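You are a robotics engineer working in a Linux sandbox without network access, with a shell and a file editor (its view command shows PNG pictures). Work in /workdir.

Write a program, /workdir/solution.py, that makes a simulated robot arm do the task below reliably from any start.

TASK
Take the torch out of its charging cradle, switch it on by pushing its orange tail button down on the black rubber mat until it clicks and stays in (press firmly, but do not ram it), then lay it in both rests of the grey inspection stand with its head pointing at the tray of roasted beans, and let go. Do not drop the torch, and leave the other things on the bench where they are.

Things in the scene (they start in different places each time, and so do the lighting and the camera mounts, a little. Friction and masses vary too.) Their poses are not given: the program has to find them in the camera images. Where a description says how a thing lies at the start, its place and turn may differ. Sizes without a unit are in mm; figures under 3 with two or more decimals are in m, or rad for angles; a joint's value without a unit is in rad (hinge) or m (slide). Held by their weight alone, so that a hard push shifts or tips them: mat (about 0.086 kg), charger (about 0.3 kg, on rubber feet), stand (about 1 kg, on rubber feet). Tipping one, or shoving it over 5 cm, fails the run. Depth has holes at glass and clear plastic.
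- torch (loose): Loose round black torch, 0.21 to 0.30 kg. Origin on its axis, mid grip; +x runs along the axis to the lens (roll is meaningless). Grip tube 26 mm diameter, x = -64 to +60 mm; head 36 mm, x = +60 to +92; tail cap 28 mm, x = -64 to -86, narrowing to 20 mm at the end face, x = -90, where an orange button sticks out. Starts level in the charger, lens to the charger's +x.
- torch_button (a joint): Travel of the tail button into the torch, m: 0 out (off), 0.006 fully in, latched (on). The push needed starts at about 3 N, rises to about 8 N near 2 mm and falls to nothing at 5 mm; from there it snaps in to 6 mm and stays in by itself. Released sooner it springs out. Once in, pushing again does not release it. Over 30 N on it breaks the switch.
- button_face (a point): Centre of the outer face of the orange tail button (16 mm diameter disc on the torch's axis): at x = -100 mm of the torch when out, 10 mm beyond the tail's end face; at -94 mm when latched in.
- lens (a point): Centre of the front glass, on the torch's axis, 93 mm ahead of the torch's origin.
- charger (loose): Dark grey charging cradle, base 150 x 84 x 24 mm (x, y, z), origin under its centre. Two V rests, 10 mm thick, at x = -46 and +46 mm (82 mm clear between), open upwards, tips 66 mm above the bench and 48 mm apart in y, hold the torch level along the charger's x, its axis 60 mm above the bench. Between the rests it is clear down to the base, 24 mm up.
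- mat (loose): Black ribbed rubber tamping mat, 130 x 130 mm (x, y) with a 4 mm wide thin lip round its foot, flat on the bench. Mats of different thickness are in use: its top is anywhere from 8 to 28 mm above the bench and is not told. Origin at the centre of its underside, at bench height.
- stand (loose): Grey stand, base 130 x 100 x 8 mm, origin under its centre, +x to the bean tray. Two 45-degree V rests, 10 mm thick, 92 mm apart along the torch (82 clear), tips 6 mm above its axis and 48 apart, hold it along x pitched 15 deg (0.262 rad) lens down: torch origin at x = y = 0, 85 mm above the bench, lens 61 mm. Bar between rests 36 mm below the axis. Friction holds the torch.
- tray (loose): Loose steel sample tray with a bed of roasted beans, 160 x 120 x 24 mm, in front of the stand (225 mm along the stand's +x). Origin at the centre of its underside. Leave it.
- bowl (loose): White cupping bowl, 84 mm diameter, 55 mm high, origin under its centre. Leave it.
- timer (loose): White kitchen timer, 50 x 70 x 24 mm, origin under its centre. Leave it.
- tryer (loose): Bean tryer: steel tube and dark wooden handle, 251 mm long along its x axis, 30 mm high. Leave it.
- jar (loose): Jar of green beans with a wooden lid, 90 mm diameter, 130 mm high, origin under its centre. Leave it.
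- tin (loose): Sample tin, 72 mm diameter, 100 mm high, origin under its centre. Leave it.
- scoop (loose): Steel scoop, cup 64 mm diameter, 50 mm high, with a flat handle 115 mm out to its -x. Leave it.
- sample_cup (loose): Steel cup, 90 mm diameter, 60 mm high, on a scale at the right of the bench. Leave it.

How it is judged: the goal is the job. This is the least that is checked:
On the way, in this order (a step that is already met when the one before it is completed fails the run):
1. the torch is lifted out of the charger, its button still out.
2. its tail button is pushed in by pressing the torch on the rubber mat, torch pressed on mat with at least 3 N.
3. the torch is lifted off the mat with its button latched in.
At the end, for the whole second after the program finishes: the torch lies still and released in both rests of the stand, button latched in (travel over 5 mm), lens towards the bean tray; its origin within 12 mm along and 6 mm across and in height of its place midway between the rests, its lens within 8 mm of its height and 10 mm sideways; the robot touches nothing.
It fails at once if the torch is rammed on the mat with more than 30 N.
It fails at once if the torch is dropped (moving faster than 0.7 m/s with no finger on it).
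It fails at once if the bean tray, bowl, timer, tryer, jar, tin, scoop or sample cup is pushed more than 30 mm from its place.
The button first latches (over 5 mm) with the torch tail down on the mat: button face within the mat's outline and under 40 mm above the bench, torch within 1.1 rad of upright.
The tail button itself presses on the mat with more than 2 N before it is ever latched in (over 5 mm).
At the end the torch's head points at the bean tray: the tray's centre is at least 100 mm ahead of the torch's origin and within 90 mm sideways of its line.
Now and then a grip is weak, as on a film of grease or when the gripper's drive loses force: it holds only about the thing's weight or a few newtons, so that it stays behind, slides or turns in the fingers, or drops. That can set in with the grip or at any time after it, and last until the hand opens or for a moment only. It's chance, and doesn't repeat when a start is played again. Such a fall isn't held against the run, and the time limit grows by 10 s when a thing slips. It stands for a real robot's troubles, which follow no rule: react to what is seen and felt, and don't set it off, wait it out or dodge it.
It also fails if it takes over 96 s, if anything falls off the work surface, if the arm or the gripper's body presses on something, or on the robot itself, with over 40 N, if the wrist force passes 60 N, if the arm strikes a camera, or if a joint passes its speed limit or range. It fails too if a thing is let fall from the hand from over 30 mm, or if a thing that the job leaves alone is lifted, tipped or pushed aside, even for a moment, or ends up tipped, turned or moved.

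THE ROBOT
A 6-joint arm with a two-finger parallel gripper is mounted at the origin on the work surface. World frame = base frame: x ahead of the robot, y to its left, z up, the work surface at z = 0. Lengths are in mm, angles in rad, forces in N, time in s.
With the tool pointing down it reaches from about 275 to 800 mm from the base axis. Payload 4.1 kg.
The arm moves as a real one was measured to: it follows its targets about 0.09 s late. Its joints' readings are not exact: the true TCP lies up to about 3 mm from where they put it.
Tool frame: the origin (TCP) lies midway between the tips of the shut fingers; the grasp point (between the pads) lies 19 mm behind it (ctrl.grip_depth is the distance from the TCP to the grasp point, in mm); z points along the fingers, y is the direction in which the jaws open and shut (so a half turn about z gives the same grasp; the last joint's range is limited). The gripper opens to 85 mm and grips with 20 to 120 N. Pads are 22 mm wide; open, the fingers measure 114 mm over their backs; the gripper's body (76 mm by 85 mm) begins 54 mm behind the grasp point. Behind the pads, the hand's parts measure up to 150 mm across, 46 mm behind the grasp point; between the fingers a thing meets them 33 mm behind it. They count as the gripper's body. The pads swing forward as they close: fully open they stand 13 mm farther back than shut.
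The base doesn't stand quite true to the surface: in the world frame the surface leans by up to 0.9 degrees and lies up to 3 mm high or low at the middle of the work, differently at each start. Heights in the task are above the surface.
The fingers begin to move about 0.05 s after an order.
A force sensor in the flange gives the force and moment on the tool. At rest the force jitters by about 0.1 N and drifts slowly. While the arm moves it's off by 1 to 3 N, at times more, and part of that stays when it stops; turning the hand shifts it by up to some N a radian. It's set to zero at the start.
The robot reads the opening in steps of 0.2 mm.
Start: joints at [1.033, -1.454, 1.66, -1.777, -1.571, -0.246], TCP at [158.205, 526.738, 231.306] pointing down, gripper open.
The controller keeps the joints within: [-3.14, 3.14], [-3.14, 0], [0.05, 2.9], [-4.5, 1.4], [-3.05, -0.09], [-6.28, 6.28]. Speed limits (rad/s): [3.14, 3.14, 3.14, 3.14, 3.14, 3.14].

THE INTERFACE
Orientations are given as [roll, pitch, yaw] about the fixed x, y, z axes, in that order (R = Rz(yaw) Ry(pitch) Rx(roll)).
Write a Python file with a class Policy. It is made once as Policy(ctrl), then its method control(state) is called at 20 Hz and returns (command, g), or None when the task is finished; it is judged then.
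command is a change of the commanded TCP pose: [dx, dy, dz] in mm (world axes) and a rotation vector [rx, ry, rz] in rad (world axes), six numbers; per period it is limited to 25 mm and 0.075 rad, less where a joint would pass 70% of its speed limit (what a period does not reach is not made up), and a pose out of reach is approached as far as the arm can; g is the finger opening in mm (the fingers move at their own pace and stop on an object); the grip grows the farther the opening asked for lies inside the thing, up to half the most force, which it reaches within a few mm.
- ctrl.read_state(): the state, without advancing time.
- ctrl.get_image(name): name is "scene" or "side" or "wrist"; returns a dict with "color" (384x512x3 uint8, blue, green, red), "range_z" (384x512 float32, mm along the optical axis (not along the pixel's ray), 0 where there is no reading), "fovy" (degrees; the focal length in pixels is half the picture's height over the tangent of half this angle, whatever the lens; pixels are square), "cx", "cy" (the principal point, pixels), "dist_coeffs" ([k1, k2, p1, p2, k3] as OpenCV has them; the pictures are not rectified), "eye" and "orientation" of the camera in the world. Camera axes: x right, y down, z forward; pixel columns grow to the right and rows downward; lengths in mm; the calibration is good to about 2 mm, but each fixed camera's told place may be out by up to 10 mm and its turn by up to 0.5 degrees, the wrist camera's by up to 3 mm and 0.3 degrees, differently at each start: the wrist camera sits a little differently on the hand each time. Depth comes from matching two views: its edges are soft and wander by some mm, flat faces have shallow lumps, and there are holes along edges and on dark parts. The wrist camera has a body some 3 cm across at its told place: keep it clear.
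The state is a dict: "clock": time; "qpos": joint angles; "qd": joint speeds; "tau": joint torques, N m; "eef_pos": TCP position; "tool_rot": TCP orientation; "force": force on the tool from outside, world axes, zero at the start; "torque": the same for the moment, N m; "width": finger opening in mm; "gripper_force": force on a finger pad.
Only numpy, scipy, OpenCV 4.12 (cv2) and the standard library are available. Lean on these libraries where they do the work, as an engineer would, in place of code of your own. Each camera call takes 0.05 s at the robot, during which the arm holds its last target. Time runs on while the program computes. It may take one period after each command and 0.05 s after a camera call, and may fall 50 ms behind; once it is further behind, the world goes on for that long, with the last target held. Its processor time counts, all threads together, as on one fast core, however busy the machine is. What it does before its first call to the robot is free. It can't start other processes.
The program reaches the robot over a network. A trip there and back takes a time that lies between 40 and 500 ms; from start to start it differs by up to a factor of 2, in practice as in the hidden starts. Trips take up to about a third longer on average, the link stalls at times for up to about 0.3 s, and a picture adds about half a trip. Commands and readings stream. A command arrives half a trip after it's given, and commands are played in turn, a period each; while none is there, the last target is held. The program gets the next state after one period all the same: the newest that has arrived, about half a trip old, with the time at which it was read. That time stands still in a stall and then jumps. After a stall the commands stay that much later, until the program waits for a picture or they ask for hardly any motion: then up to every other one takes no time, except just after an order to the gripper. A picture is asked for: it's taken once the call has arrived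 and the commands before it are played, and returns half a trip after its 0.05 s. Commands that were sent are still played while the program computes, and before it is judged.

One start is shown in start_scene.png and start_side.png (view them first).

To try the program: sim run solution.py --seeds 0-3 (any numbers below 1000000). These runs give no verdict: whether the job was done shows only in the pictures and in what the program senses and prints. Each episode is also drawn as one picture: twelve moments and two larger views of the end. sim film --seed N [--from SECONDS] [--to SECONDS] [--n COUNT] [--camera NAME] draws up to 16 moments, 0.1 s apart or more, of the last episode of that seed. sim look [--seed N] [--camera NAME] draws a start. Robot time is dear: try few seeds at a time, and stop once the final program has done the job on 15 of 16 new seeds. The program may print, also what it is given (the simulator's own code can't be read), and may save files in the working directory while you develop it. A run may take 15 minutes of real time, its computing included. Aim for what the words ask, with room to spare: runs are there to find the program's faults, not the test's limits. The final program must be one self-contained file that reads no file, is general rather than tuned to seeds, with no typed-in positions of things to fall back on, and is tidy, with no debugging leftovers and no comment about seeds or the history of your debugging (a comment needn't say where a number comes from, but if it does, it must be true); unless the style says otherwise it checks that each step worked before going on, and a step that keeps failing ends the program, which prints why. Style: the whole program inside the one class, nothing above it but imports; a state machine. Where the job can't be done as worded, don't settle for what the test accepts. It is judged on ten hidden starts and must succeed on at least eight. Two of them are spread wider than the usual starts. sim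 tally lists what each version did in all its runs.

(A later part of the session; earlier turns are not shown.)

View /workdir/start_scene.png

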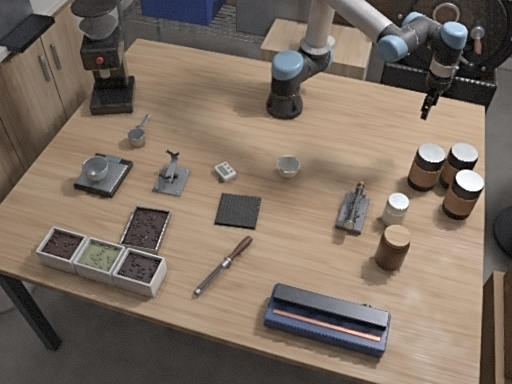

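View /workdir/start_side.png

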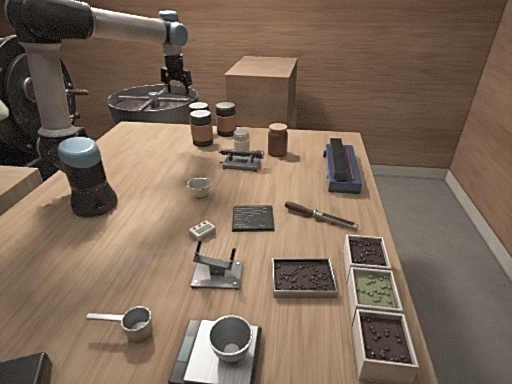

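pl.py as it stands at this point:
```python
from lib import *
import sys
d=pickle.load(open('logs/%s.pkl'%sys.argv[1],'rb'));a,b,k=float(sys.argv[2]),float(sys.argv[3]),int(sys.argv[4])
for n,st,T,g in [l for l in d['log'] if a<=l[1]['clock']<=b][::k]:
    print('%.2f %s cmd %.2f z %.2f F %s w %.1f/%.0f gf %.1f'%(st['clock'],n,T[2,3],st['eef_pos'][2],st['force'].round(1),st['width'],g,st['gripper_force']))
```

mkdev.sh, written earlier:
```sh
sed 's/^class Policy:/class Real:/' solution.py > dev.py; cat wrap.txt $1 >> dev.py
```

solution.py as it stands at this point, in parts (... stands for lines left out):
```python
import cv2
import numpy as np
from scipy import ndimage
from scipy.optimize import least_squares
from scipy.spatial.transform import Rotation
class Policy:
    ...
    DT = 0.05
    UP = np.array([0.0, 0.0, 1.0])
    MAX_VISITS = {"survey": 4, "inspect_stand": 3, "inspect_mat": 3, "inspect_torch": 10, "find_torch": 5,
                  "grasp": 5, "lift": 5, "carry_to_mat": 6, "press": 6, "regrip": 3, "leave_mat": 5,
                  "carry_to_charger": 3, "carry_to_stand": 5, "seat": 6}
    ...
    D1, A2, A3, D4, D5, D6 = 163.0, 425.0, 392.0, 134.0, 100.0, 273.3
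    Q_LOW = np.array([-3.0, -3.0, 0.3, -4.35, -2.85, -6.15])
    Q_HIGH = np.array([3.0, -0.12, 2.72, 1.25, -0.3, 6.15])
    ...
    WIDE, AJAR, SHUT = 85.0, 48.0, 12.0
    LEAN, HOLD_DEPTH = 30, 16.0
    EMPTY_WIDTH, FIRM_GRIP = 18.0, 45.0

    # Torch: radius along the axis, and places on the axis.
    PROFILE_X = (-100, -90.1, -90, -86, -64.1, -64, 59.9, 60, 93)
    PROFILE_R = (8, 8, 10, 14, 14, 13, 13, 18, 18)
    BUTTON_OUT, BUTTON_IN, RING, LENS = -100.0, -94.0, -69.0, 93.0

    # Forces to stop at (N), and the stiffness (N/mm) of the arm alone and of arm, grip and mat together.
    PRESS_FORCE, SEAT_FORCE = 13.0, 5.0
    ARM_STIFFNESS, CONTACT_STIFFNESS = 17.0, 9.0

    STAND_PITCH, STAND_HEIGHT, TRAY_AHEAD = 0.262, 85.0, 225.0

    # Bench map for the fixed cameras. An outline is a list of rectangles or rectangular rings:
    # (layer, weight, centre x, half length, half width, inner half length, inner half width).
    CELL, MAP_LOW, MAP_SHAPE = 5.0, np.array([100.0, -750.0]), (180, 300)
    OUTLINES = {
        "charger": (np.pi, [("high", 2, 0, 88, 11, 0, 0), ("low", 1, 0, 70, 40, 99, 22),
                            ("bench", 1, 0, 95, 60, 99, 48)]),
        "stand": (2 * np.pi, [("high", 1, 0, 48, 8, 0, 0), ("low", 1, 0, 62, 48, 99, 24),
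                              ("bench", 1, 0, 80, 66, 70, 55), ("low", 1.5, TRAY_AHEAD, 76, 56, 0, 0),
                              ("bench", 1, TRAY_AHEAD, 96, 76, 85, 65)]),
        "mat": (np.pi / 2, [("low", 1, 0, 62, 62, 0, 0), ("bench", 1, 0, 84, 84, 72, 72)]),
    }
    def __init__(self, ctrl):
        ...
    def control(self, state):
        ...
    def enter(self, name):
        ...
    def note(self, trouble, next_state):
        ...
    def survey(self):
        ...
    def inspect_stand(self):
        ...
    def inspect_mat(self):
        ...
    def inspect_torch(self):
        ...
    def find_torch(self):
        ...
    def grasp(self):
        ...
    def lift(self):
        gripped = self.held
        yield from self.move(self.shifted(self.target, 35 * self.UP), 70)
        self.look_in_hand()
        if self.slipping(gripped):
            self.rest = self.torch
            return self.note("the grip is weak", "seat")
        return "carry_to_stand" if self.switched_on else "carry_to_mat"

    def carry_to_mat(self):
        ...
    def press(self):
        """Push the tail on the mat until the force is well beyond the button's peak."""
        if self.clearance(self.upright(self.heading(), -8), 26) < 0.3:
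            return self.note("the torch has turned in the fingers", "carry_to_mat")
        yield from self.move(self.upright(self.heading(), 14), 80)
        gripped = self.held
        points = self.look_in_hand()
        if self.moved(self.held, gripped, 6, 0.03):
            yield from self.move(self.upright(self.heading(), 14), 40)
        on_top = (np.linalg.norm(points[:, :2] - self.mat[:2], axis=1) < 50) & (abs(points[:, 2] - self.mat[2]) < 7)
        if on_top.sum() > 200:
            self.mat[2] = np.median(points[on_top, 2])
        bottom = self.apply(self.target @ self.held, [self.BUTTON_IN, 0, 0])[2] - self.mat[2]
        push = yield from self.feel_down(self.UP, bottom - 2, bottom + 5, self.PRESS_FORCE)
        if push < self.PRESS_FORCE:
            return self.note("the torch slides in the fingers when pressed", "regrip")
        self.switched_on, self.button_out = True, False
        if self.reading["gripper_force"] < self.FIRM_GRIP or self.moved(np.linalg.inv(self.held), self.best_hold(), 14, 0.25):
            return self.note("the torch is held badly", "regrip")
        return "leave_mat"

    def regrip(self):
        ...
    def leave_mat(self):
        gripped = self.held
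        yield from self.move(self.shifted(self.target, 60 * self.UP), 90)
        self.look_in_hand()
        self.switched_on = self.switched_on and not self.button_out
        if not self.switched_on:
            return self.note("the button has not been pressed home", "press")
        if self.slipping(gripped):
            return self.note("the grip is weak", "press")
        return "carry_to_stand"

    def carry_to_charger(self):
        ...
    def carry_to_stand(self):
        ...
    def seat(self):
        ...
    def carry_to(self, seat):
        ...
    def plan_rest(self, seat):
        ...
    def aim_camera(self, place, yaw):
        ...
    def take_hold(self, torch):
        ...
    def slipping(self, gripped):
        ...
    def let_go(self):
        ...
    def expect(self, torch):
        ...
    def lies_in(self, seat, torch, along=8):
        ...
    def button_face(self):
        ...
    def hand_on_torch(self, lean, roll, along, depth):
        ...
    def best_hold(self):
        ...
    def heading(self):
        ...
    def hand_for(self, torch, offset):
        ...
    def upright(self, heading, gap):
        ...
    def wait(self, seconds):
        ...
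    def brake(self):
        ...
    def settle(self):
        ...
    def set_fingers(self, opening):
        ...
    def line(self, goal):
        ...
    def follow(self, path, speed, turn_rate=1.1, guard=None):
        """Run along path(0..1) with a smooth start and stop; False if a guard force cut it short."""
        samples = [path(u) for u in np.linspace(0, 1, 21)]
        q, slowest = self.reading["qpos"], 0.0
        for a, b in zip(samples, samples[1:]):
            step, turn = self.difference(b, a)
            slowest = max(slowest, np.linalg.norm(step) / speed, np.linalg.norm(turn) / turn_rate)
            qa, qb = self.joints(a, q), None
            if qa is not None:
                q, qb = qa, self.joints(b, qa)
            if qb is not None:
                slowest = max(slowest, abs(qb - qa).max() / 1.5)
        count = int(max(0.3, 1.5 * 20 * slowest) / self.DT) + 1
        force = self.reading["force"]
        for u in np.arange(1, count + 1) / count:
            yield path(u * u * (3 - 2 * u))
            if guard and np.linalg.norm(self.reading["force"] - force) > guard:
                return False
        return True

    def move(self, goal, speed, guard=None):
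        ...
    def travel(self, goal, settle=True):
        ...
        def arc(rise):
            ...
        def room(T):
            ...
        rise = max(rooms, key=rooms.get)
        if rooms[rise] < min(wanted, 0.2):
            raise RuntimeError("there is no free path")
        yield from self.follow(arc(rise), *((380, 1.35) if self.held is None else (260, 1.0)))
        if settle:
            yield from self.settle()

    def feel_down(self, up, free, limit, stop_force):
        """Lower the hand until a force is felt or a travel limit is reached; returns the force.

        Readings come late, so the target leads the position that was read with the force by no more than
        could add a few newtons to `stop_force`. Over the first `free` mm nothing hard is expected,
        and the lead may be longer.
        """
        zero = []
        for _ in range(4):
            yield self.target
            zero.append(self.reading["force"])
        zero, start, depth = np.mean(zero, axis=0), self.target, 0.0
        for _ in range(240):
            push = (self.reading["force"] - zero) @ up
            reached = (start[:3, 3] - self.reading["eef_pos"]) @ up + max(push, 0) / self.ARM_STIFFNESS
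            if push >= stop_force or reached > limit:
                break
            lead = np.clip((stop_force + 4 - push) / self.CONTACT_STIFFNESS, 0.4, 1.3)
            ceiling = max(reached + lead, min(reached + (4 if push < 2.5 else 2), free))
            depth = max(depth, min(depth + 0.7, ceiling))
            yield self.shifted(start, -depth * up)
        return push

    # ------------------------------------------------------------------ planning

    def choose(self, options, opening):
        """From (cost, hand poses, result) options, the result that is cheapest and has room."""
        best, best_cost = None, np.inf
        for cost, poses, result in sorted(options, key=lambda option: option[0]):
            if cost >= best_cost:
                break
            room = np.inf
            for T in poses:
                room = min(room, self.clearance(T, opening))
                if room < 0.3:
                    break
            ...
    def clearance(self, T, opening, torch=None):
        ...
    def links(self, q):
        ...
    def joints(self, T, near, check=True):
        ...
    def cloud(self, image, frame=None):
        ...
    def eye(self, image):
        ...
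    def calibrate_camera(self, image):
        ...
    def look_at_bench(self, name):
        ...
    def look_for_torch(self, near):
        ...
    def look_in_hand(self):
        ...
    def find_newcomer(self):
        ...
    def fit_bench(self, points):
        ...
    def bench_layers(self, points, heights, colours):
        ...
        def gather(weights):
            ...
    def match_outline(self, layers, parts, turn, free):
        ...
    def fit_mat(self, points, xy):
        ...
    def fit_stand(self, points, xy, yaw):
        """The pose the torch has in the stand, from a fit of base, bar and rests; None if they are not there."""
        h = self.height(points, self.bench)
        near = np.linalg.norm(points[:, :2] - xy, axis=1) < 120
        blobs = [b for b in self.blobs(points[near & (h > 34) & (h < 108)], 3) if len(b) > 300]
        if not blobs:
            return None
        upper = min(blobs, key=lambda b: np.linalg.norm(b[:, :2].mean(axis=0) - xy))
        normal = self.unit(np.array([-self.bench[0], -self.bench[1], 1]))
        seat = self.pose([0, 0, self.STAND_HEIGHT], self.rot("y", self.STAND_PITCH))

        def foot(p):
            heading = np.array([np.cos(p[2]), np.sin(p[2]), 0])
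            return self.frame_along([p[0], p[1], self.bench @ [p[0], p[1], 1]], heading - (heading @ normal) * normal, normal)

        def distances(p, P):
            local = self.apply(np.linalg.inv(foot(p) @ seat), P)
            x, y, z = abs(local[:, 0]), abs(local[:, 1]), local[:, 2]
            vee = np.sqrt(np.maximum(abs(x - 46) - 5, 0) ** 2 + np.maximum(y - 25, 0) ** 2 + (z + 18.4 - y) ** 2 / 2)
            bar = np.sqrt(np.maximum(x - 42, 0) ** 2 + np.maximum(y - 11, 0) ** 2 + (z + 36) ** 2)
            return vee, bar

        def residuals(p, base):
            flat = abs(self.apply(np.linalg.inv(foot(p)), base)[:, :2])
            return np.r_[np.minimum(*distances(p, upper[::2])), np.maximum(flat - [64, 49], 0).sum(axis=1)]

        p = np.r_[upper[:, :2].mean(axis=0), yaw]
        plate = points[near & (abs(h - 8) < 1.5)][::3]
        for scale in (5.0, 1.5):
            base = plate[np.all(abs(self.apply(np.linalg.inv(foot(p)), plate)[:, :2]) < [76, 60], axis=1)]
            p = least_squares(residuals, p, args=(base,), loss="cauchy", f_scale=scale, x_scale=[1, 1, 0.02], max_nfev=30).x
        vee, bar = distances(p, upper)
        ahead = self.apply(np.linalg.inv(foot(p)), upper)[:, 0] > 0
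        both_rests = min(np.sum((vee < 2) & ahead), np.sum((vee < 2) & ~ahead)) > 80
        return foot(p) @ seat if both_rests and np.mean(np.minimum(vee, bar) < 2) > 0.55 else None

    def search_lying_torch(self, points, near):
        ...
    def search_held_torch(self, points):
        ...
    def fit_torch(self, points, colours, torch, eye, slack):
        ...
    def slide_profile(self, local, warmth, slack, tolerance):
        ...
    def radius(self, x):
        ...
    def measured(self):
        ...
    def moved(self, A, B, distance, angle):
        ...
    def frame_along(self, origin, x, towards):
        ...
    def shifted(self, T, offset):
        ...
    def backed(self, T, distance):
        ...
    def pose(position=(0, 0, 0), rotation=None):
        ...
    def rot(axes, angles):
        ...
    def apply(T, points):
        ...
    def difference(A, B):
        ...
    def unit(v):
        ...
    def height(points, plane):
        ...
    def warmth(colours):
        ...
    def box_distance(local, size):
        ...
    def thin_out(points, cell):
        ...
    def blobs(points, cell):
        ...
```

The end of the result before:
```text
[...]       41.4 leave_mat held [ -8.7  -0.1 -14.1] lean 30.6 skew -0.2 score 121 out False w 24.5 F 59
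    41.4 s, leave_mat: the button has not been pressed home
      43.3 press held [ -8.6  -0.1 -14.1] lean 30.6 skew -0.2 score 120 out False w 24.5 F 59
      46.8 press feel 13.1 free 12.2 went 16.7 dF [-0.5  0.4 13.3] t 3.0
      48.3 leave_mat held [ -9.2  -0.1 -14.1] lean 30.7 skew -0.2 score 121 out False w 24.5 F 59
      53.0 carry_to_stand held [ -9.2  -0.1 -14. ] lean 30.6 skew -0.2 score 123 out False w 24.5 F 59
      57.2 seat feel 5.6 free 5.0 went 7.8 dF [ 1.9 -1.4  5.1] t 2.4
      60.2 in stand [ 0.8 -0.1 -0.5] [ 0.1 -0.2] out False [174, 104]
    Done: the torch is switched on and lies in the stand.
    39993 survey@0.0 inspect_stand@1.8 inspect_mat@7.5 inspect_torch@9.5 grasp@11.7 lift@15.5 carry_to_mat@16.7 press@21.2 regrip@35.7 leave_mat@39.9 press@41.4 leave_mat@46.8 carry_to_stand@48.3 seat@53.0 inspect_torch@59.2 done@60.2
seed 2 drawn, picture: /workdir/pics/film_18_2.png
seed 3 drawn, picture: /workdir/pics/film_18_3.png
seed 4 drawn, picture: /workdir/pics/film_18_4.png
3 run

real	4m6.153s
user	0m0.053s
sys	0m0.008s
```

```bash
cd /workdir; python3 pl.py 41392 23.5 30 3; echo;python3 pl.py 90810 24.5 30 3; echo; python3 pl.py 39993 34 36 10;python3 pl.py 39993 54.5 57.4 3
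```

View /workdir/pics/film_18_3.png

```text
23.62 press cmd 126.95 z 126.50 F [-0.4  0.9 -2.2] w 24.3/12 gf 59.1
23.79 press cmd 126.25 z 126.52 F [-0.5  1.1 -1.9] w 24.3/12 gf 59.1
23.92 press cmd 124.15 z 126.52 F [-0.5  0.8 -1.9] w 24.3/12 gf 59.1
24.07 press cmd 122.51 z 126.51 F [-0.4  0.8 -1.9] w 24.3/12 gf 59.1
24.24 press cmd 121.40 z 125.40 F [ 0.   1.2 -1.9] w 24.3/12 gf 59.1
24.39 press cmd 119.78 z 123.32 F [ 0.1  0.4 -2.5] w 24.3/12 gf 59.1
24.52 press cmd 118.08 z 122.08 F [-0.1  0.6 -2.6] w 24.3/12 gf 59.1
24.69 press cmd 116.80 z 120.80 F [ 0.2  0.3 -2.3] w 24.3/12 gf 59.1
24.84 press cmd 115.04 z 119.04 F [-0.3  0.9 -2.4] w 24.3/12 gf 59.1
24.99 press cmd 113.48 z 117.48 F [ 0.2  0.8 -2.3] w 24.3/12 gf 59.1
25.06 press cmd 112.95 z 116.95 F [ 0.1  0.6 -2.7] w 24.3/12 gf 59.1
25.30 press cmd 112.09 z 114.65 F [-0.2  1.  -0.2] w 24.3/12 gf 59.1
25.44 press cmd 112.09 z 114.17 F [-0.4  0.9  1.6] w 24.3/12 gf 59.1
25.59 press cmd 111.83 z 113.41 F [-0.8  0.5  3.9] w 24.5/12 gf 59.1
25.74 press cmd 111.25 z 112.78 F [-0.5  0.5  4.9] w 24.5/12 gf 59.2
25.87 press cmd 111.21 z 112.82 F [-0.   0.4  4.6] w 24.5/12 gf 59.2
26.02 press cmd 110.97 z 112.49 F [-0.1  0.4  5.1] w 24.5/12 gf 59.2
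26.15 press cmd 110.55 z 112.07 F [0.1 0.3 5. ] w 24.5/12 gf 59.2
26.33 press cmd 110.52 z 112.03 F [-0.3  0.4  5.4] w 24.5/12 gf 59.2
26.37 press cmd 110.49 z 112.02 F [-0.2 -0.   5. ] w 24.5/12 gf 59.2
26.65 press cmd 109.71 z 111.29 F [-0.  -0.5  4.1] w 24.5/12 gf 59.2
26.79 press cmd 109.60 z 111.18 F [-0.3 -0.6  4. ] w 24.5/12 gf 59.3
26.93 press cmd 109.26 z 110.82 F [-0.1 -0.4  2.6] w 24.5/12 gf 59.3
27.08 press cmd 108.02 z 109.32 F [-0.2  0.4 -3. ] w 24.3/12 gf 59.2
27.24 press cmd 107.94 z 109.24 F [-0.3  0.1 -2.4] w 24.3/12 gf 59.2
27.38 press cmd 107.54 z 109.05 F [-0.9  0.2  1.7] w 24.5/12 gf 59.2
27.51 press cmd 107.41 z 108.90 F [-1.4  0.4  6.2] w 24.5/12 gf 59.4
27.68 press cmd 107.40 z 108.90 F [-0.6  0.4  6.8] w 24.5/12 gf 59.4
27.83 press cmd 107.40 z 108.79 F [-0.9 -0.2  9.2] w 24.5/12 gf 59.5
27.98 press cmd 107.40 z 108.80 F [-0.6  0.1  8.8] w 24.5/12 gf 59.5
28.13 press cmd 107.40 z 108.78 F [-0.7  0.   8.9] w 24.5/12 gf 59.5
28.29 press cmd 107.40 z 108.80 F [-0.8  0.1  9. ] w 24.5/12 gf 59.5
28.44 press cmd 107.40 z 108.80 F [-0.6 -0.1  8.8] w 24.5/12 gf 59.5
28.60 press cmd 107.40 z 108.79 F [-0.5 -0.1  9.1] w 24.5/12 gf 59.5
28.74 press cmd 107.40 z 108.81 F [-0.3  0.2  9.2] w 24.5/12 gf 59.5
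28.89 press cmd 107.40 z 108.80 F [-0.1 -0.3  8.9] w 24.5/12 gf 59.5
29.03 press cmd 107.40 z 108.79 F [-0.5 -0.2  8.6] w 24.5/12 gf 59.5
29.18 press cmd 107.40 z 108.79 F [-0.3 -0.2  9. ] w 24.5/12 gf 59.6
29.32 press cmd 107.40 z 108.80 F [-0.3 -0.3  8.7] w 24.5/12 gf 59.5
29.48 press cmd 107.40 z 108.80 F [-0.6 -0.4  9.1] w 24.5/12 gf 59.5
29.62 press cmd 107.40 z 108.78 F [-0.6 -0.2  9. ] w 24.5/12 gf 59.6
29.77 press cmd 107.40 z 108.80 F [-0.6 -0.2  8.9] w 24.5/12 gf 59.5
29.93 press cmd 107.40 z 108.80 F [-0.6 -0.1  8.8] w 24.5/12 gf 59.5

24.52 press cmd 125.01 z 127.50 F [-1.1 -1.1 -4.3] w 24.3/12 gf 59.0
24.65 press cmd 123.50 z 127.50 F [-1.1 -1.  -4.4] w 24.3/12 gf 59.0
24.82 press cmd 123.49 z 127.51 F [-1.4 -1.2 -4.2] w 24.3/12 gf 59.0
24.95 press cmd 122.59 z 126.62 F [-1.2 -0.9 -3.9] w 24.3/12 gf 59.0
25.11 press cmd 120.66 z 124.42 F [-1.4 -0.2 -3.9] w 24.3/12 gf 59.0
25.26 press cmd 119.19 z 123.21 F [-1.4 -0.9 -4.1] w 24.3/12 gf 59.0
25.43 press cmd 118.96 z 123.00 F [-1.7 -0.6 -3.7] w 24.3/12 gf 59.0
25.56 press cmd 118.01 z 122.03 F [-1.2 -0.6 -4.1] w 24.3/12 gf 59.0
25.73 press cmd 116.25 z 119.96 F [-1.8 -1.  -3.7] w 24.3/12 gf 59.0
25.88 press cmd 114.77 z 118.83 F [-1.3 -1.  -3.5] w 24.3/12 gf 59.0
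26.00 press cmd 114.39 z 118.40 F [-1.3 -0.8 -4.3] w 24.3/12 gf 59.0
26.18 press cmd 113.64 z 117.67 F [-0.9 -0.5 -4. ] w 24.3/12 gf 59.0
26.31 press cmd 112.12 z 116.12 F [-1.2 -1.  -4.5] w 24.3/12 gf 59.0
26.40 press cmd 110.90 z 114.93 F [-1.3 -1.  -4.1] w 24.3/12 gf 59.0
26.63 press cmd 109.91 z 113.94 F [-1.2 -0.6 -4. ] w 24.3/12 gf 59.0
26.78 press cmd 109.62 z 112.94 F [-1.5 -0.7 -1.8] w 24.3/12 gf 59.1
26.88 press cmd 109.62 z 112.32 F [-1.6 -1.2 -0.1] w 24.3/12 gf 59.1
27.07 press cmd 109.45 z 110.95 F [-2.4 -1.4  2.9] w 24.3/12 gf 59.2
27.23 press cmd 108.79 z 110.26 F [-2.2 -1.7  3.7] w 24.3/12 gf 59.2
27.38 press cmd 108.68 z 110.14 F [-2.  -1.5  3.8] w 24.3/12 gf 59.2
27.53 press cmd 108.68 z 110.17 F [-2.3 -1.7  3.8] w 24.3/12 gf 59.2
27.67 press cmd 108.44 z 109.90 F [-2.3 -2.   3.8] w 24.3/12 gf 59.2
27.83 press cmd 107.77 z 109.27 F [-2.1 -2.4  2.9] w 24.3/12 gf 59.3
27.98 press cmd 107.68 z 109.19 F [-2.  -2.5  2.8] w 24.3/12 gf 59.3
28.08 press cmd 107.66 z 109.17 F [-2.  -2.3  2.9] w 24.3/12 gf 59.3
28.22 press cmd 107.45 z 108.97 F [-1.8 -2.2  2.6] w 24.3/12 gf 59.3
28.39 press cmd 106.45 z 107.75 F [-1.1 -1.6 -4.8] w 24.3/12 gf 59.3
28.56 press cmd 106.06 z 107.38 F [-1.4 -1.3 -4.1] w 24.3/12 gf 59.3
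28.72 press cmd 105.96 z 107.26 F [-1.3 -1.2 -4.5] w 24.3/12 gf 59.3
28.84 press cmd 105.83 z 107.14 F [-1.  -1.1 -4.3] w 24.3/12 gf 59.3
29.00 press cmd 105.24 z 106.74 F [-2.3 -1.1  3.5] w 24.3/12 gf 59.4
29.12 press cmd 105.24 z 106.71 F [-2.2 -1.4  4.6] w 24.3/12 gf 59.4
29.30 press cmd 105.24 z 106.67 F [-1.8 -1.   5.7] w 24.3/12 gf 59.4
29.44 press cmd 105.24 z 106.60 F [-2.2 -0.9  7.7] w 24.3/12 gf 59.6
29.63 leave_mat cmd 108.56 z 106.50 F [-2.4 -1.1 10.6] w 24.3/12 gf 59.8
29.73 leave_mat cmd 117.13 z 106.51 F [-2.3 -1.  10.5] w 24.3/12 gf 59.8
29.93 leave_mat cmd 128.85 z 106.50 F [-2.1 -1.5 10.5] w 24.3/12 gf 59.8

34.08 press cmd 110.38 z 111.72 F [ 1.1  1.7 10.7] w 24.3/12 gf 59.6
34.56 press cmd 110.38 z 111.73 F [ 0.9  1.9 10.7] w 24.3/12 gf 59.6
35.07 press cmd 110.38 z 111.72 F [ 1.   1.7 10.7] w 24.3/12 gf 59.6
35.58 press cmd 110.38 z 111.73 F [ 1.   1.9 10.5] w 24.3/12 gf 59.6
54.52 seat cmd 85.70 z 98.34 F [ 4.7 -0.5 -4.4] w 24.5/12 gf 58.9
54.67 seat cmd 85.70 z 91.09 F [ 4.5  0.5 -4.2] w 24.5/12 gf 58.9
54.78 seat cmd 85.70 z 87.25 F [ 4.6 -0.3 -4.1] w 24.5/12 gf 58.9
54.93 seat cmd 85.70 z 85.62 F [ 4.2 -0.  -4. ] w 24.5/12 gf 58.9
55.12 seat cmd 84.35 z 85.60 F [ 4.8 -0.  -4.1] w 24.5/12 gf 58.9
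55.23 seat cmd 82.32 z 85.57 F [ 4.5 -0.1 -3.9] w 24.5/12 gf 58.9
55.38 seat cmd 81.71 z 85.59 F [ 4.5  0.  -3.7] w 24.5/12 gf 58.9
55.52 seat cmd 80.87 z 84.72 F [ 4.4 -0.3 -3.6] w 24.5/12 gf 58.9
55.70 seat cmd 80.87 z 82.29 F [ 5.  -0.5 -4.2] w 24.5/12 gf 58.9
55.86 seat cmd 80.56 z 81.50 F [ 5.1 -0.3 -3.9] w 24.5/12 gf 58.9
56.01 seat cmd 79.88 z 80.86 F [ 4.7 -0.6 -4.2] w 24.5/12 gf 58.9
56.15 seat cmd 79.79 z 80.74 F [ 5.3 -0.4 -4. ] w 24.5/12 gf 58.9
56.30 seat cmd 79.49 z 80.45 F [ 4.9 -0.4 -4.1] w 24.5/12 gf 58.9
56.30 seat cmd 79.49 z 80.45 F [ 4.9 -0.4 -4.1] w 24.5/12 gf 58.9
56.61 seat cmd 78.71 z 79.67 F [ 5.3 -0.8 -4.4] w 24.5/12 gf 58.9
56.77 seat cmd 78.49 z 79.46 F [ 5.6 -1.  -4.4] w 24.5/12 gf 58.9
56.91 seat cmd 78.27 z 79.21 F [ 5.2 -0.8 -3.9] w 24.5/12 gf 58.9
57.05 seat cmd 77.92 z 78.75 F [ 5.5 -1.8 -1.8] w 24.5/12 gf 59.1
57.22 seat cmd 77.92 z 78.64 F [ 6.  -1.6  1.3] w 24.5/48 gf 59.3
57.36 seat cmd 77.92 z 78.51 F [ 7.3 -1.7  5.3] w 24.5/48 gf 59.7
```

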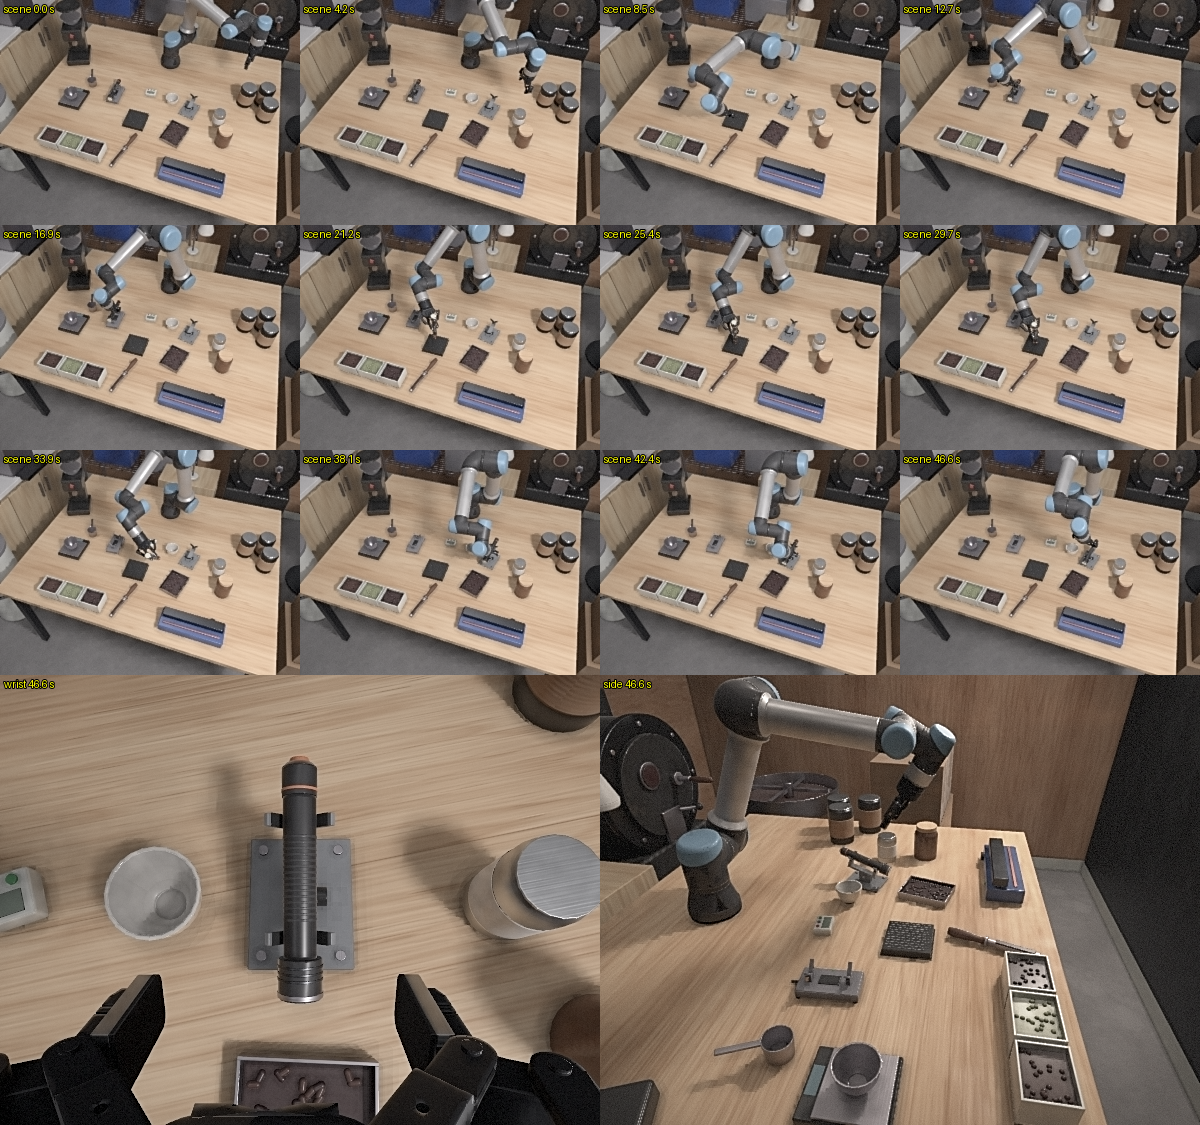

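```bash
cd /workdir; cat > ed.py <<'E'
s=open('solution.py').read()
def sub(a,b,new):
    global s
    i=s.index(a);j=s.index(b,i);s=s[:i]+new+s[j:]
def rep(a,b):
    global s
    assert a in s,a
    s=s.replace(a,b)
def save(): open('solution.py','w').write(s)
E
python3 - <<'E'
from ed import *
sub("    # Forces to stop at","    STAND_PITCH",'''    # Forces to stop at (N); the stiffness (N/mm) near the base, of the arm alone and with the grip.
    PRESS_FORCE, SEAT_FORCE = 13.0, 5.0
    ARM_STIFFNESS, CONTACT_STIFFNESS = 14.0, 9.0

''')
sub("    def feel_down","    # ------------------------------------------------------------------ planning",'''    def feel_down(self, up, free, limit, stop_force):
        """Lower the hand until a force is felt or a travel limit is reached; returns the force.

        Readings come late, so the target leads the position that was read with the force only by as much
        as builds up a few newtons more than `stop_force`. The arm is softer farther out, so the lead grows
        whenever the push has come to a standstill. Over the first `free` mm nothing hard is expected,
        and the lead may be longer.
        """
        zero = []
        for _ in range(4):
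            yield self.target
            zero.append(self.reading["force"])
        zero, start, origin = np.mean(zero, axis=0), self.target, self.reading["eef_pos"]
        depth, extra, mark = 0.0, 0.0, (0.0, self.reading["clock"])
        for _ in range(240):
            push, reached = (self.reading["force"] - zero) @ up, (origin - self.reading["eef_pos"]) @ up
            if push >= stop_force or reached > limit:
                break
            if push < 2.5:
                extra = 0.0
            if depth > mark[0] + 0.2:
                mark = (depth, self.reading["clock"])
            elif self.reading["clock"] > mark[1] + 0.9:
                extra, mark = extra + 0.45, (depth, self.reading["clock"])
            lead = max(push, 0) / self.ARM_STIFFNESS + min((stop_force + 6 - push) / self.CONTACT_STIFFNESS, 1.4)
            ceiling = max(reached + lead + extra, min(reached + (4 if push < 2.5 else 2), free))
            depth = max(depth, min(depth + 0.7, ceiling))
            yield self.shifted(start, -depth * up)
        return push

''')
save()
w=open('wrap.txt').read().replace("'t %.1f'%((len(s.log)-n)*.05))","'t %.1f'%((len(s.log)-n)*.05))")
E
sh mkdev.sh; time sim run dev.py --seeds 5-8
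```

```text
seed 5: ran (66.42 s, 1.16 s of it while the program computed)
  peaks (forces smoothed over 0.04 s; joint_speed as a share of its limit): {'wrist_N': 10.15, 'joint_speed': 0.42}
  printed:
      19.2 lift held [-8.   0.  -3.5] lean 30.1 skew -0.2 score 133 out True w 23.6 F 59
    19.2 s, lift: the grip is weak
      23.7 seat feel 6.6 free 5.0 went 8.0 dF [-2.1 -1.7  6.7] t 2.6
      27.0 torch [456. 329.  64.] [184, 107]
      33.0 lift held [ -7.6  -0.  -13.7] lean 30.3 skew -0.1 score 132 out True w 24.3 F 59
      39.4 carry_to_mat held [ -7.6  -0.  -13.8] lean 30.3 skew -0.1 score 130 out True w 24.3 F 59
      42.2 press held [ -7.6  -0.  -13.8] lean 30.3 skew -0.1 score 126 out True w 24.3 F 59
      49.0 press feel 13.7 free 20.9 went 24.6 dF [-1.4 -0.7 13.7] t 6.1
      50.7 leave_mat held [ -7.1  -0.  -13.8] lean 30.3 skew -0.2 score 121 out False w 24.3 F 59
      56.0 carry_to_stand held [ -7.6  -0.1 -13.7] lean 30.3 skew -0.1 score 123 out False w 24.3 F 59
      60.6 seat feel 5.4 free 5.0 went 6.6 dF [ 0.2 -0.5  5.5] t 2.2
      64.1 in stand [ 1.  -0.3  0.2] [ 0.3 -0.1] out False [180, 92]
    Done: the torch is switched on and lies in the stand.
    98193 survey@0.0 inspect_stand@2.3 inspect_mat@7.8 inspect_torch@10.6 grasp@13.2 lift@17.8 seat@19.2 inspect_torch@25.9 grasp@27.0 lift@31.6 carry_to_mat@33.0 press@39.4 leave_mat@49.0 carry_to_stand@50.7 seat@56.0 inspect_torch@62.9 done@64.1
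seed 6: ran (50.52 s, 1.39 s of it while the program computed)
  peaks (forces smoothed over 0.04 s; joint_speed as a share of its limit): {'wrist_N': 12.72, 'joint_speed': 0.39}
  printed:
      18.3 lift held [ -7.6   0.1 -12.9] lean 30.3 skew 0.0 score 138 out True w 24.1 F 59
      23.2 carry_to_mat held [ -7.6   0.1 -13. ] lean 30.3 skew 0.1 score 136 out True w 24.1 F 59
      25.2 press held [ -7.6   0.1 -13. ] lean 30.3 skew 0.0 score 133 out True w 24.1 F 59
      32.8 press feel 13.1 free 19.5 went 24.5 dF [-0.5 -0.1 13.2] t 7.1
      34.5 leave_mat held [ -7.6   0.1 -13. ] lean 30.3 skew 0.0 score 127 out False w 24.1 F 59
      39.8 carry_to_stand held [ -7.6   0.1 -12.9] lean 30.4 skew -0.0 score 129 out False w 24.1 F 59
      44.9 seat feel 5.3 free 5.0 went 8.1 dF [ 2.1 -0.4  4.8] t 2.9
      48.2 in stand [0.7 0.  0. ] [-0.3 -0.1] out False [177, 93]
    Done: the torch is switched on and lies in the stand.
    78392 survey@0.0 inspect_stand@2.2 inspect_mat@7.9 inspect_torch@10.6 grasp@12.5 lift@16.9 carry_to_mat@18.3 press@23.2 leave_mat@32.8 carry_to_stand@34.5 seat@39.8 inspect_torch@47.0 done@48.2
seed 7: ran (51.29 s, 1.27 s of it while the program computed)
  peaks (forces smoothed over 0.04 s; joint_speed as a share of its limit): {'wrist_N': 9.64, 'joint_speed': 0.32}
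  printed:
      19.6 lift held [ -7.1   0.1 -13.6] lean 30.3 skew 0.0 score 136 out True w 24.3 F 59
      24.6 carry_to_mat held [ -7.1   0.1 -13.8] lean 30.3 skew 0.0 score 135 out True w 24.3 F 59
      26.7 press held [ -6.6   0.1 -13.7] lean 30.3 skew 0.0 score 132 out True w 24.3 F 59
      33.7 press feel 13.2 free 17.6 went 22.3 dF [-1.3  0.  13.3] t 6.2
      35.3 leave_mat held [ -7.1   0.1 -13.7] lean 30.3 skew 0.0 score 126 out False w 24.3 F 59
      40.7 carry_to_stand held [ -7.1   0.1 -13.6] lean 30.3 skew 0.0 score 126 out False w 24.3 F 59
      45.6 seat feel 6.4 free 5.0 went 7.4 dF [ 2.4 -1.2  6. ] t 2.7
      49.0 in stand [ 1.1 -0.2  0.1] [-0.3 -0.1] out False [178, 102]
    Done: the torch is switched on and lies in the stand.
    16446 survey@0.0 inspect_stand@2.4 inspect_mat@8.0 inspect_torch@10.9 grasp@13.6 lift@18.2 carry_to_mat@19.6 press@24.6 leave_mat@33.7 carry_to_stand@35.3 seat@40.7 inspect_torch@47.9 done@49.0
seed 8: ran (57.98 s, 1.41 s of it while the program computed)
  peaks (forces smoothed over 0.04 s; joint_speed as a share of its limit): {'wrist_N': 12.51, 'joint_speed': 0.32}
  printed:
      21.1 lift held [ -7.6  -0.  -13.9] lean 30.3 skew -0.1 score 137 out True w 24.3 F 59
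      27.9 carry_to_mat held [ -7.6  -0.  -14. ] lean 30.4 skew -0.1 score 132 out True w 24.3 F 59
      30.2 press held [ -7.6  -0.  -14. ] lean 30.3 skew -0.1 score 129 out True w 24.3 F 59
      38.6 press feel 14.3 free 16.8 went 21.6 dF [-0.6 -0.1 14.2] t 7.6
      41.7 leave_mat held [ -7.6  -0.  -14. ] lean 30.3 skew -0.2 score 122 out False w 24.3 F 59
      47.2 carry_to_stand held [ -8.1  -0.  -13.9] lean 30.3 skew -0.2 score 128 out False w 24.3 F 59
      52.0 seat feel 5.4 free 5.0 went 6.4 dF [ 1.3 -2.   5.2] t 2.2
      55.5 in stand [ 0.3 -0.3  0.2] [-0.  -0.2] out False [180, 96]
    Done: the torch is switched on and lies in the stand.
    87887 survey@0.0 inspect_stand@2.7 inspect_mat@8.6 inspect_torch@11.2 grasp@14.6 lift@19.7 carry_to_mat@21.1 press@27.9 leave_mat@38.6 carry_to_stand@41.7 seat@47.2 inspect_torch@54.4 done@55.5
seed 5 drawn, picture: /workdir/pics/film_22_5.png
seed 6 drawn, picture: /workdir/pics/film_22_6.png
seed 7 drawn, picture: /workdir/pics/film_22_7.png
seed 8 drawn, picture: /workdir/pics/film_22_8.png
4 run

real	3m6.404s
user	0m0.039s
sys	0m0.016s
```

```bash
cd /workdir; python3 - <<'E'
from ed import *
rep('''        count = int(max(0.3, 1.5 * 20 * slowest) / self.DT) + 1
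        force = self.reading["force"]
        for u in np.arange(1, count + 1) / count:
            yield path(u * u * (3 - 2 * u))
''','''        cruise = max(20 * slowest, 0.15) / self.DT
        ramp = np.hanning(int(min(cruise, 12)) + 2)[1:-1]
        progress = np.cumsum(np.convolve(np.ones(int(cruise) + 1), ramp))
        force = self.reading["force"]
        for u in progress / progress[-1]:
            yield path(u)
''')
rep("min(reached + (4 if push < 2.5 else 2), free))","min(reached + (5 if push < 2.5 else 3), free))")
rep("        push = yield from self.feel_down(self.UP, bottom - 2, bottom + 5, self.PRESS_FORCE)",
"""        doubt = 1 if self.seen_in_hand and on_top.sum() > 200 else 8
        push = yield from self.feel_down(self.UP, bottom - doubt, bottom + 5, self.PRESS_FORCE)""")
rep('"the grip is weak", "seat"','"the torch slips in the fingers", "seat"')
rep('"the grip is weak", "press"','"the torch slips in the fingers", "press"')
save()
E
cat > fault.txt <<'E'
    def hook(s,r):
        if r is None or not s.pics: return r
        tag='%d'%(abs(hash(tuple(np.round(s.pics[0][3]['eye'],3))))%100000)
        state,delay,g,dur=FAULTS[tag]
        t=s.reading['clock']
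        if s.state==state and not hasattr(s,'t0'): s.t0=t+delay
        if hasattr(s,'t0') and s.t0<t<s.t0+dur and not hasattr(s,'over'):
            if s.opening>40: s.over=1; return r
            return r[0],g
        return r
FAULTS={'48203':('carry_to_mat',1.3,40,.4),'44423':('carry_to_stand',2.2,40,.4),'36879':('press',0.3,25.6,99),'12796':('carry_to_mat',0.3,40,.4)}
E
sh mkdev.sh fault.txt; cp dev.py devfault.py; time sim run devfault.py --seeds 0,9,10,11
```

```text
seed 0: ran (42.08 s, 1.41 s of it while the program computed)
  peaks (forces smoothed over 0.04 s; joint_speed as a share of its limit): {'wrist_N': 9.65, 'joint_speed': 0.3}
  printed:
      16.1 lift held [ -7.6   0.  -13.7] lean 30.4 skew 0.0 score 138 out True w 24.3 F 59
      20.1 carry_to_mat held [ -7.1   0.  -13.8] lean 30.3 skew 0.1 score 136 out True w 24.3 F 59
      22.1 press held [ -7.1   0.  -13.8] lean 30.4 skew 0.1 score 132 out True w 24.3 F 59
      26.7 press feel 13.0 free 17.0 went 20.3 dF [-0.6 -0.5 13.1] t 4.0
      28.6 leave_mat held [ -7.6  -0.  -13.8] lean 30.3 skew 0.1 score 125 out False w 24.3 F 59
      33.0 carry_to_stand held [ -7.6   0.  -13.7] lean 30.4 skew 0.1 score 128 out False w 24.3 F 59
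      36.9 seat feel 5.0 free 5.0 went 7.3 dF [ 0.6 -0.1  5. ] t 1.9
      40.0 in stand [ 0.1 -0.3  0.3] [-0.2 -0.1] out False [179, 102]
    Done: the torch is switched on and lies in the stand.
    12796 survey@0.0 inspect_stand@1.8 inspect_mat@6.0 inspect_torch@8.2 grasp@10.8 lift@14.8 carry_to_mat@16.1 press@20.1 leave_mat@26.7 carry_to_stand@28.6 seat@33.0 inspect_torch@39.0 done@40.0
seed 9: ran (70.41 s, 2.9 s of it while the program computed)
  peaks (forces smoothed over 0.04 s; joint_speed as a share of its limit): {'wrist_N': 14.71, 'joint_speed': 0.47}
  printed:
      16.3 lift held [ -7.6  -0.  -13.7] lean 30.3 skew -0.1 score 133 out True w 24.3 F 59
    18.5 s, carry_to_mat: the torch left the fingers
      22.4 torch [527. 152.  43.] [186, 94]
      23.4 torch [527. 152.  43.] [185, 104]
      29.6 lift held [-20.6  -0.  -16.1] lean 0.3 skew 0.2 score 121 out True w 24.1 F 59
    29.6 s, carry_to_mat: held like this, the torch cannot be stood on the mat
      32.0 carry_to_charger held [-20.6  -0.1 -16.1] lean 0.3 skew 0.2 score 123 out True w 24.1 F 59
      35.9 seat feel 8.5 free 5.0 went 7.8 dF [-2.9 -0.8  8.5] t 1.9
      39.8 torch [505. 185.  60.] [182, 95]
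      45.2 lift held [ -8.6  -0.  -13.9] lean 30.4 skew -0.1 score 133 out True w 24.3 F 59
      49.2 carry_to_mat held [ -8.6  -0.  -14. ] lean 30.3 skew -0.0 score 134 out True w 24.3 F 59
      51.2 press held [ -8.6  -0.  -14. ] lean 30.4 skew -0.0 score 130 out True w 24.3 F 59
      55.5 press feel 13.2 free 19.3 went 22.3 dF [-0.4  1.1 13.1] t 3.8
      57.1 leave_mat held [ -8.6  -0.1 -14. ] lean 30.4 skew 0.0 score 125 out False w 24.3 F 59
      61.3 carry_to_stand held [ -8.6  -0.1 -13.9] lean 30.3 skew -0.0 score 125 out False w 24.3 F 59
      65.1 seat feel 6.6 free 5.0 went 6.8 dF [ 1.9 -2.8  6.2] t 1.8
      68.3 in stand [ 0.1 -0.5 -0. ] [-0.1 -0.2] out False [176, 90]
    Done: the torch is switched on and lies in the stand.
    48203 survey@0.0 inspect_stand@1.8 inspect_mat@6.1 inspect_torch@8.7 grasp@10.8 lift@14.9 carry_to_mat@16.3 find_torch@18.5 inspect_torch@19.9 grasp@23.4 lift@28.3 carry_to_mat@29.6 carry_to_charger@29.6 seat@32.0 inspect_torch@38.1 grasp@39.8 lift@43.8 carry_to_mat@45.2 press@49.2 leave_mat@55.5 carry_to_stand@57.1 seat@61.3 inspect_torch@67.3 done@68.3
seed 10: ran (46.64 s, 2.94 s of it while the program computed)
  peaks (forces smoothed over 0.04 s; joint_speed as a share of its limit): {'wrist_N': 12.07, 'joint_speed': 0.36}
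  printed:
      19.0 lift held [ -7.6   0.1 -13.7] lean 30.4 skew 0.1 score 135 out True w 24.5 F 59
      23.5 carry_to_mat held [ -7.6   0.  -13.8] lean 30.4 skew 0.0 score 134 out True w 24.5 F 59
      25.9 press held [ -7.6   0.1 -13.9] lean 30.4 skew 0.0 score 131 out True w 24.5 F 59
      31.6 press feel 15.2 free 16.1 went 19.4 dF [-0.9  0.1 15.2] t 4.9
      33.4 leave_mat held [ -7.6   0.  -13.8] lean 30.4 skew 0.0 score 125 out False w 24.5 F 59
    36.9 s, carry_to_stand: the torch left the fingers
      41.3 in stand [ 45.4  28.7 -53.8] [-42.2  10. ] out False [154, 99]
      42.6 in stand [ 46.   28.5 -53.4] [-42.3  10.1] out False [153, 99]
    42.6 s, grasp: there is no room to grip the torch where it lies
    Giving up: there is no room to grip the torch where it lies.
    44423 survey@0.0 inspect_stand@2.5 inspect_mat@7.0 inspect_torch@9.7 grasp@12.5 lift@17.4 carry_to_mat@19.0 press@23.5 leave_mat@31.6 carry_to_stand@33.4 find_torch@36.9 inspect_torch@38.8 grasp@42.6 failed@42.6
seed 11: ran (47.69 s, 1.17 s of it while the program computed)
  peaks (forces smoothed over 0.04 s; joint_speed as a share of its limit): {'wrist_N': 11.25, 'joint_speed': 0.38}
  printed:
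      17.2 lift held [ -7.6  -0.  -13.8] lean 30.4 skew -0.2 score 134 out True w 24.5 F 59
      21.3 carry_to_mat held [ -7.6  -0.1 -13.9] lean 30.3 skew -0.2 score 135 out True w 24.5 F 59
      23.4 press held [ -7.6  -0.1 -14.1] lean 30.3 skew -0.2 score 131 out True w 25.7 F 9
      27.9 press feel 13.5 free 15.1 went 18.7 dF [-0.6 -1.  13.4] t 3.9
    27.9 s, press: the torch is held badly
      29.8 regrip held [ -7.6  -0.1 -14.1] lean 30.5 skew -0.2 score 125 out False w 25.7 F 10
      33.6 leave_mat held [ -8.6  -0.1 -14. ] lean 30.3 skew -0.3 score 125 out False w 24.5 F 59
      37.9 carry_to_stand held [ -8.6  -0.1 -13.9] lean 30.4 skew -0.3 score 127 out False w 24.5 F 59
      42.1 seat feel 6.9 free 5.0 went 7.0 dF [ 1.7 -2.2  6.7] t 2.0
      45.5 in stand [ 1.4  0.1 -0. ] [ 0.  -0.1] out False [179, 115]
    Done: the torch is switched on and lies in the stand.
    36879 survey@0.0 inspect_stand@2.0 inspect_mat@6.7 inspect_torch@9.2 grasp@11.5 lift@15.8 carry_to_mat@17.2 press@21.3 regrip@27.9 leave_mat@31.9 carry_to_stand@33.6 seat@37.9 inspect_torch@44.4 done@45.5
seed 0 drawn, picture: /workdir/pics/film_26_0.png
seed 9 drawn, picture: /workdir/pics/film_26_9.png
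seed 10 drawn, picture: /workdir/pics/film_26_10.png
seed 11 drawn, picture: /workdir/pics/film_26_11.png
4 run

real	4m8.245s
user	0m0.070s
sys	0m0.009s
```

View /workdir/pics/film_26_10.png

View /workdir/pics/film_26_9.png

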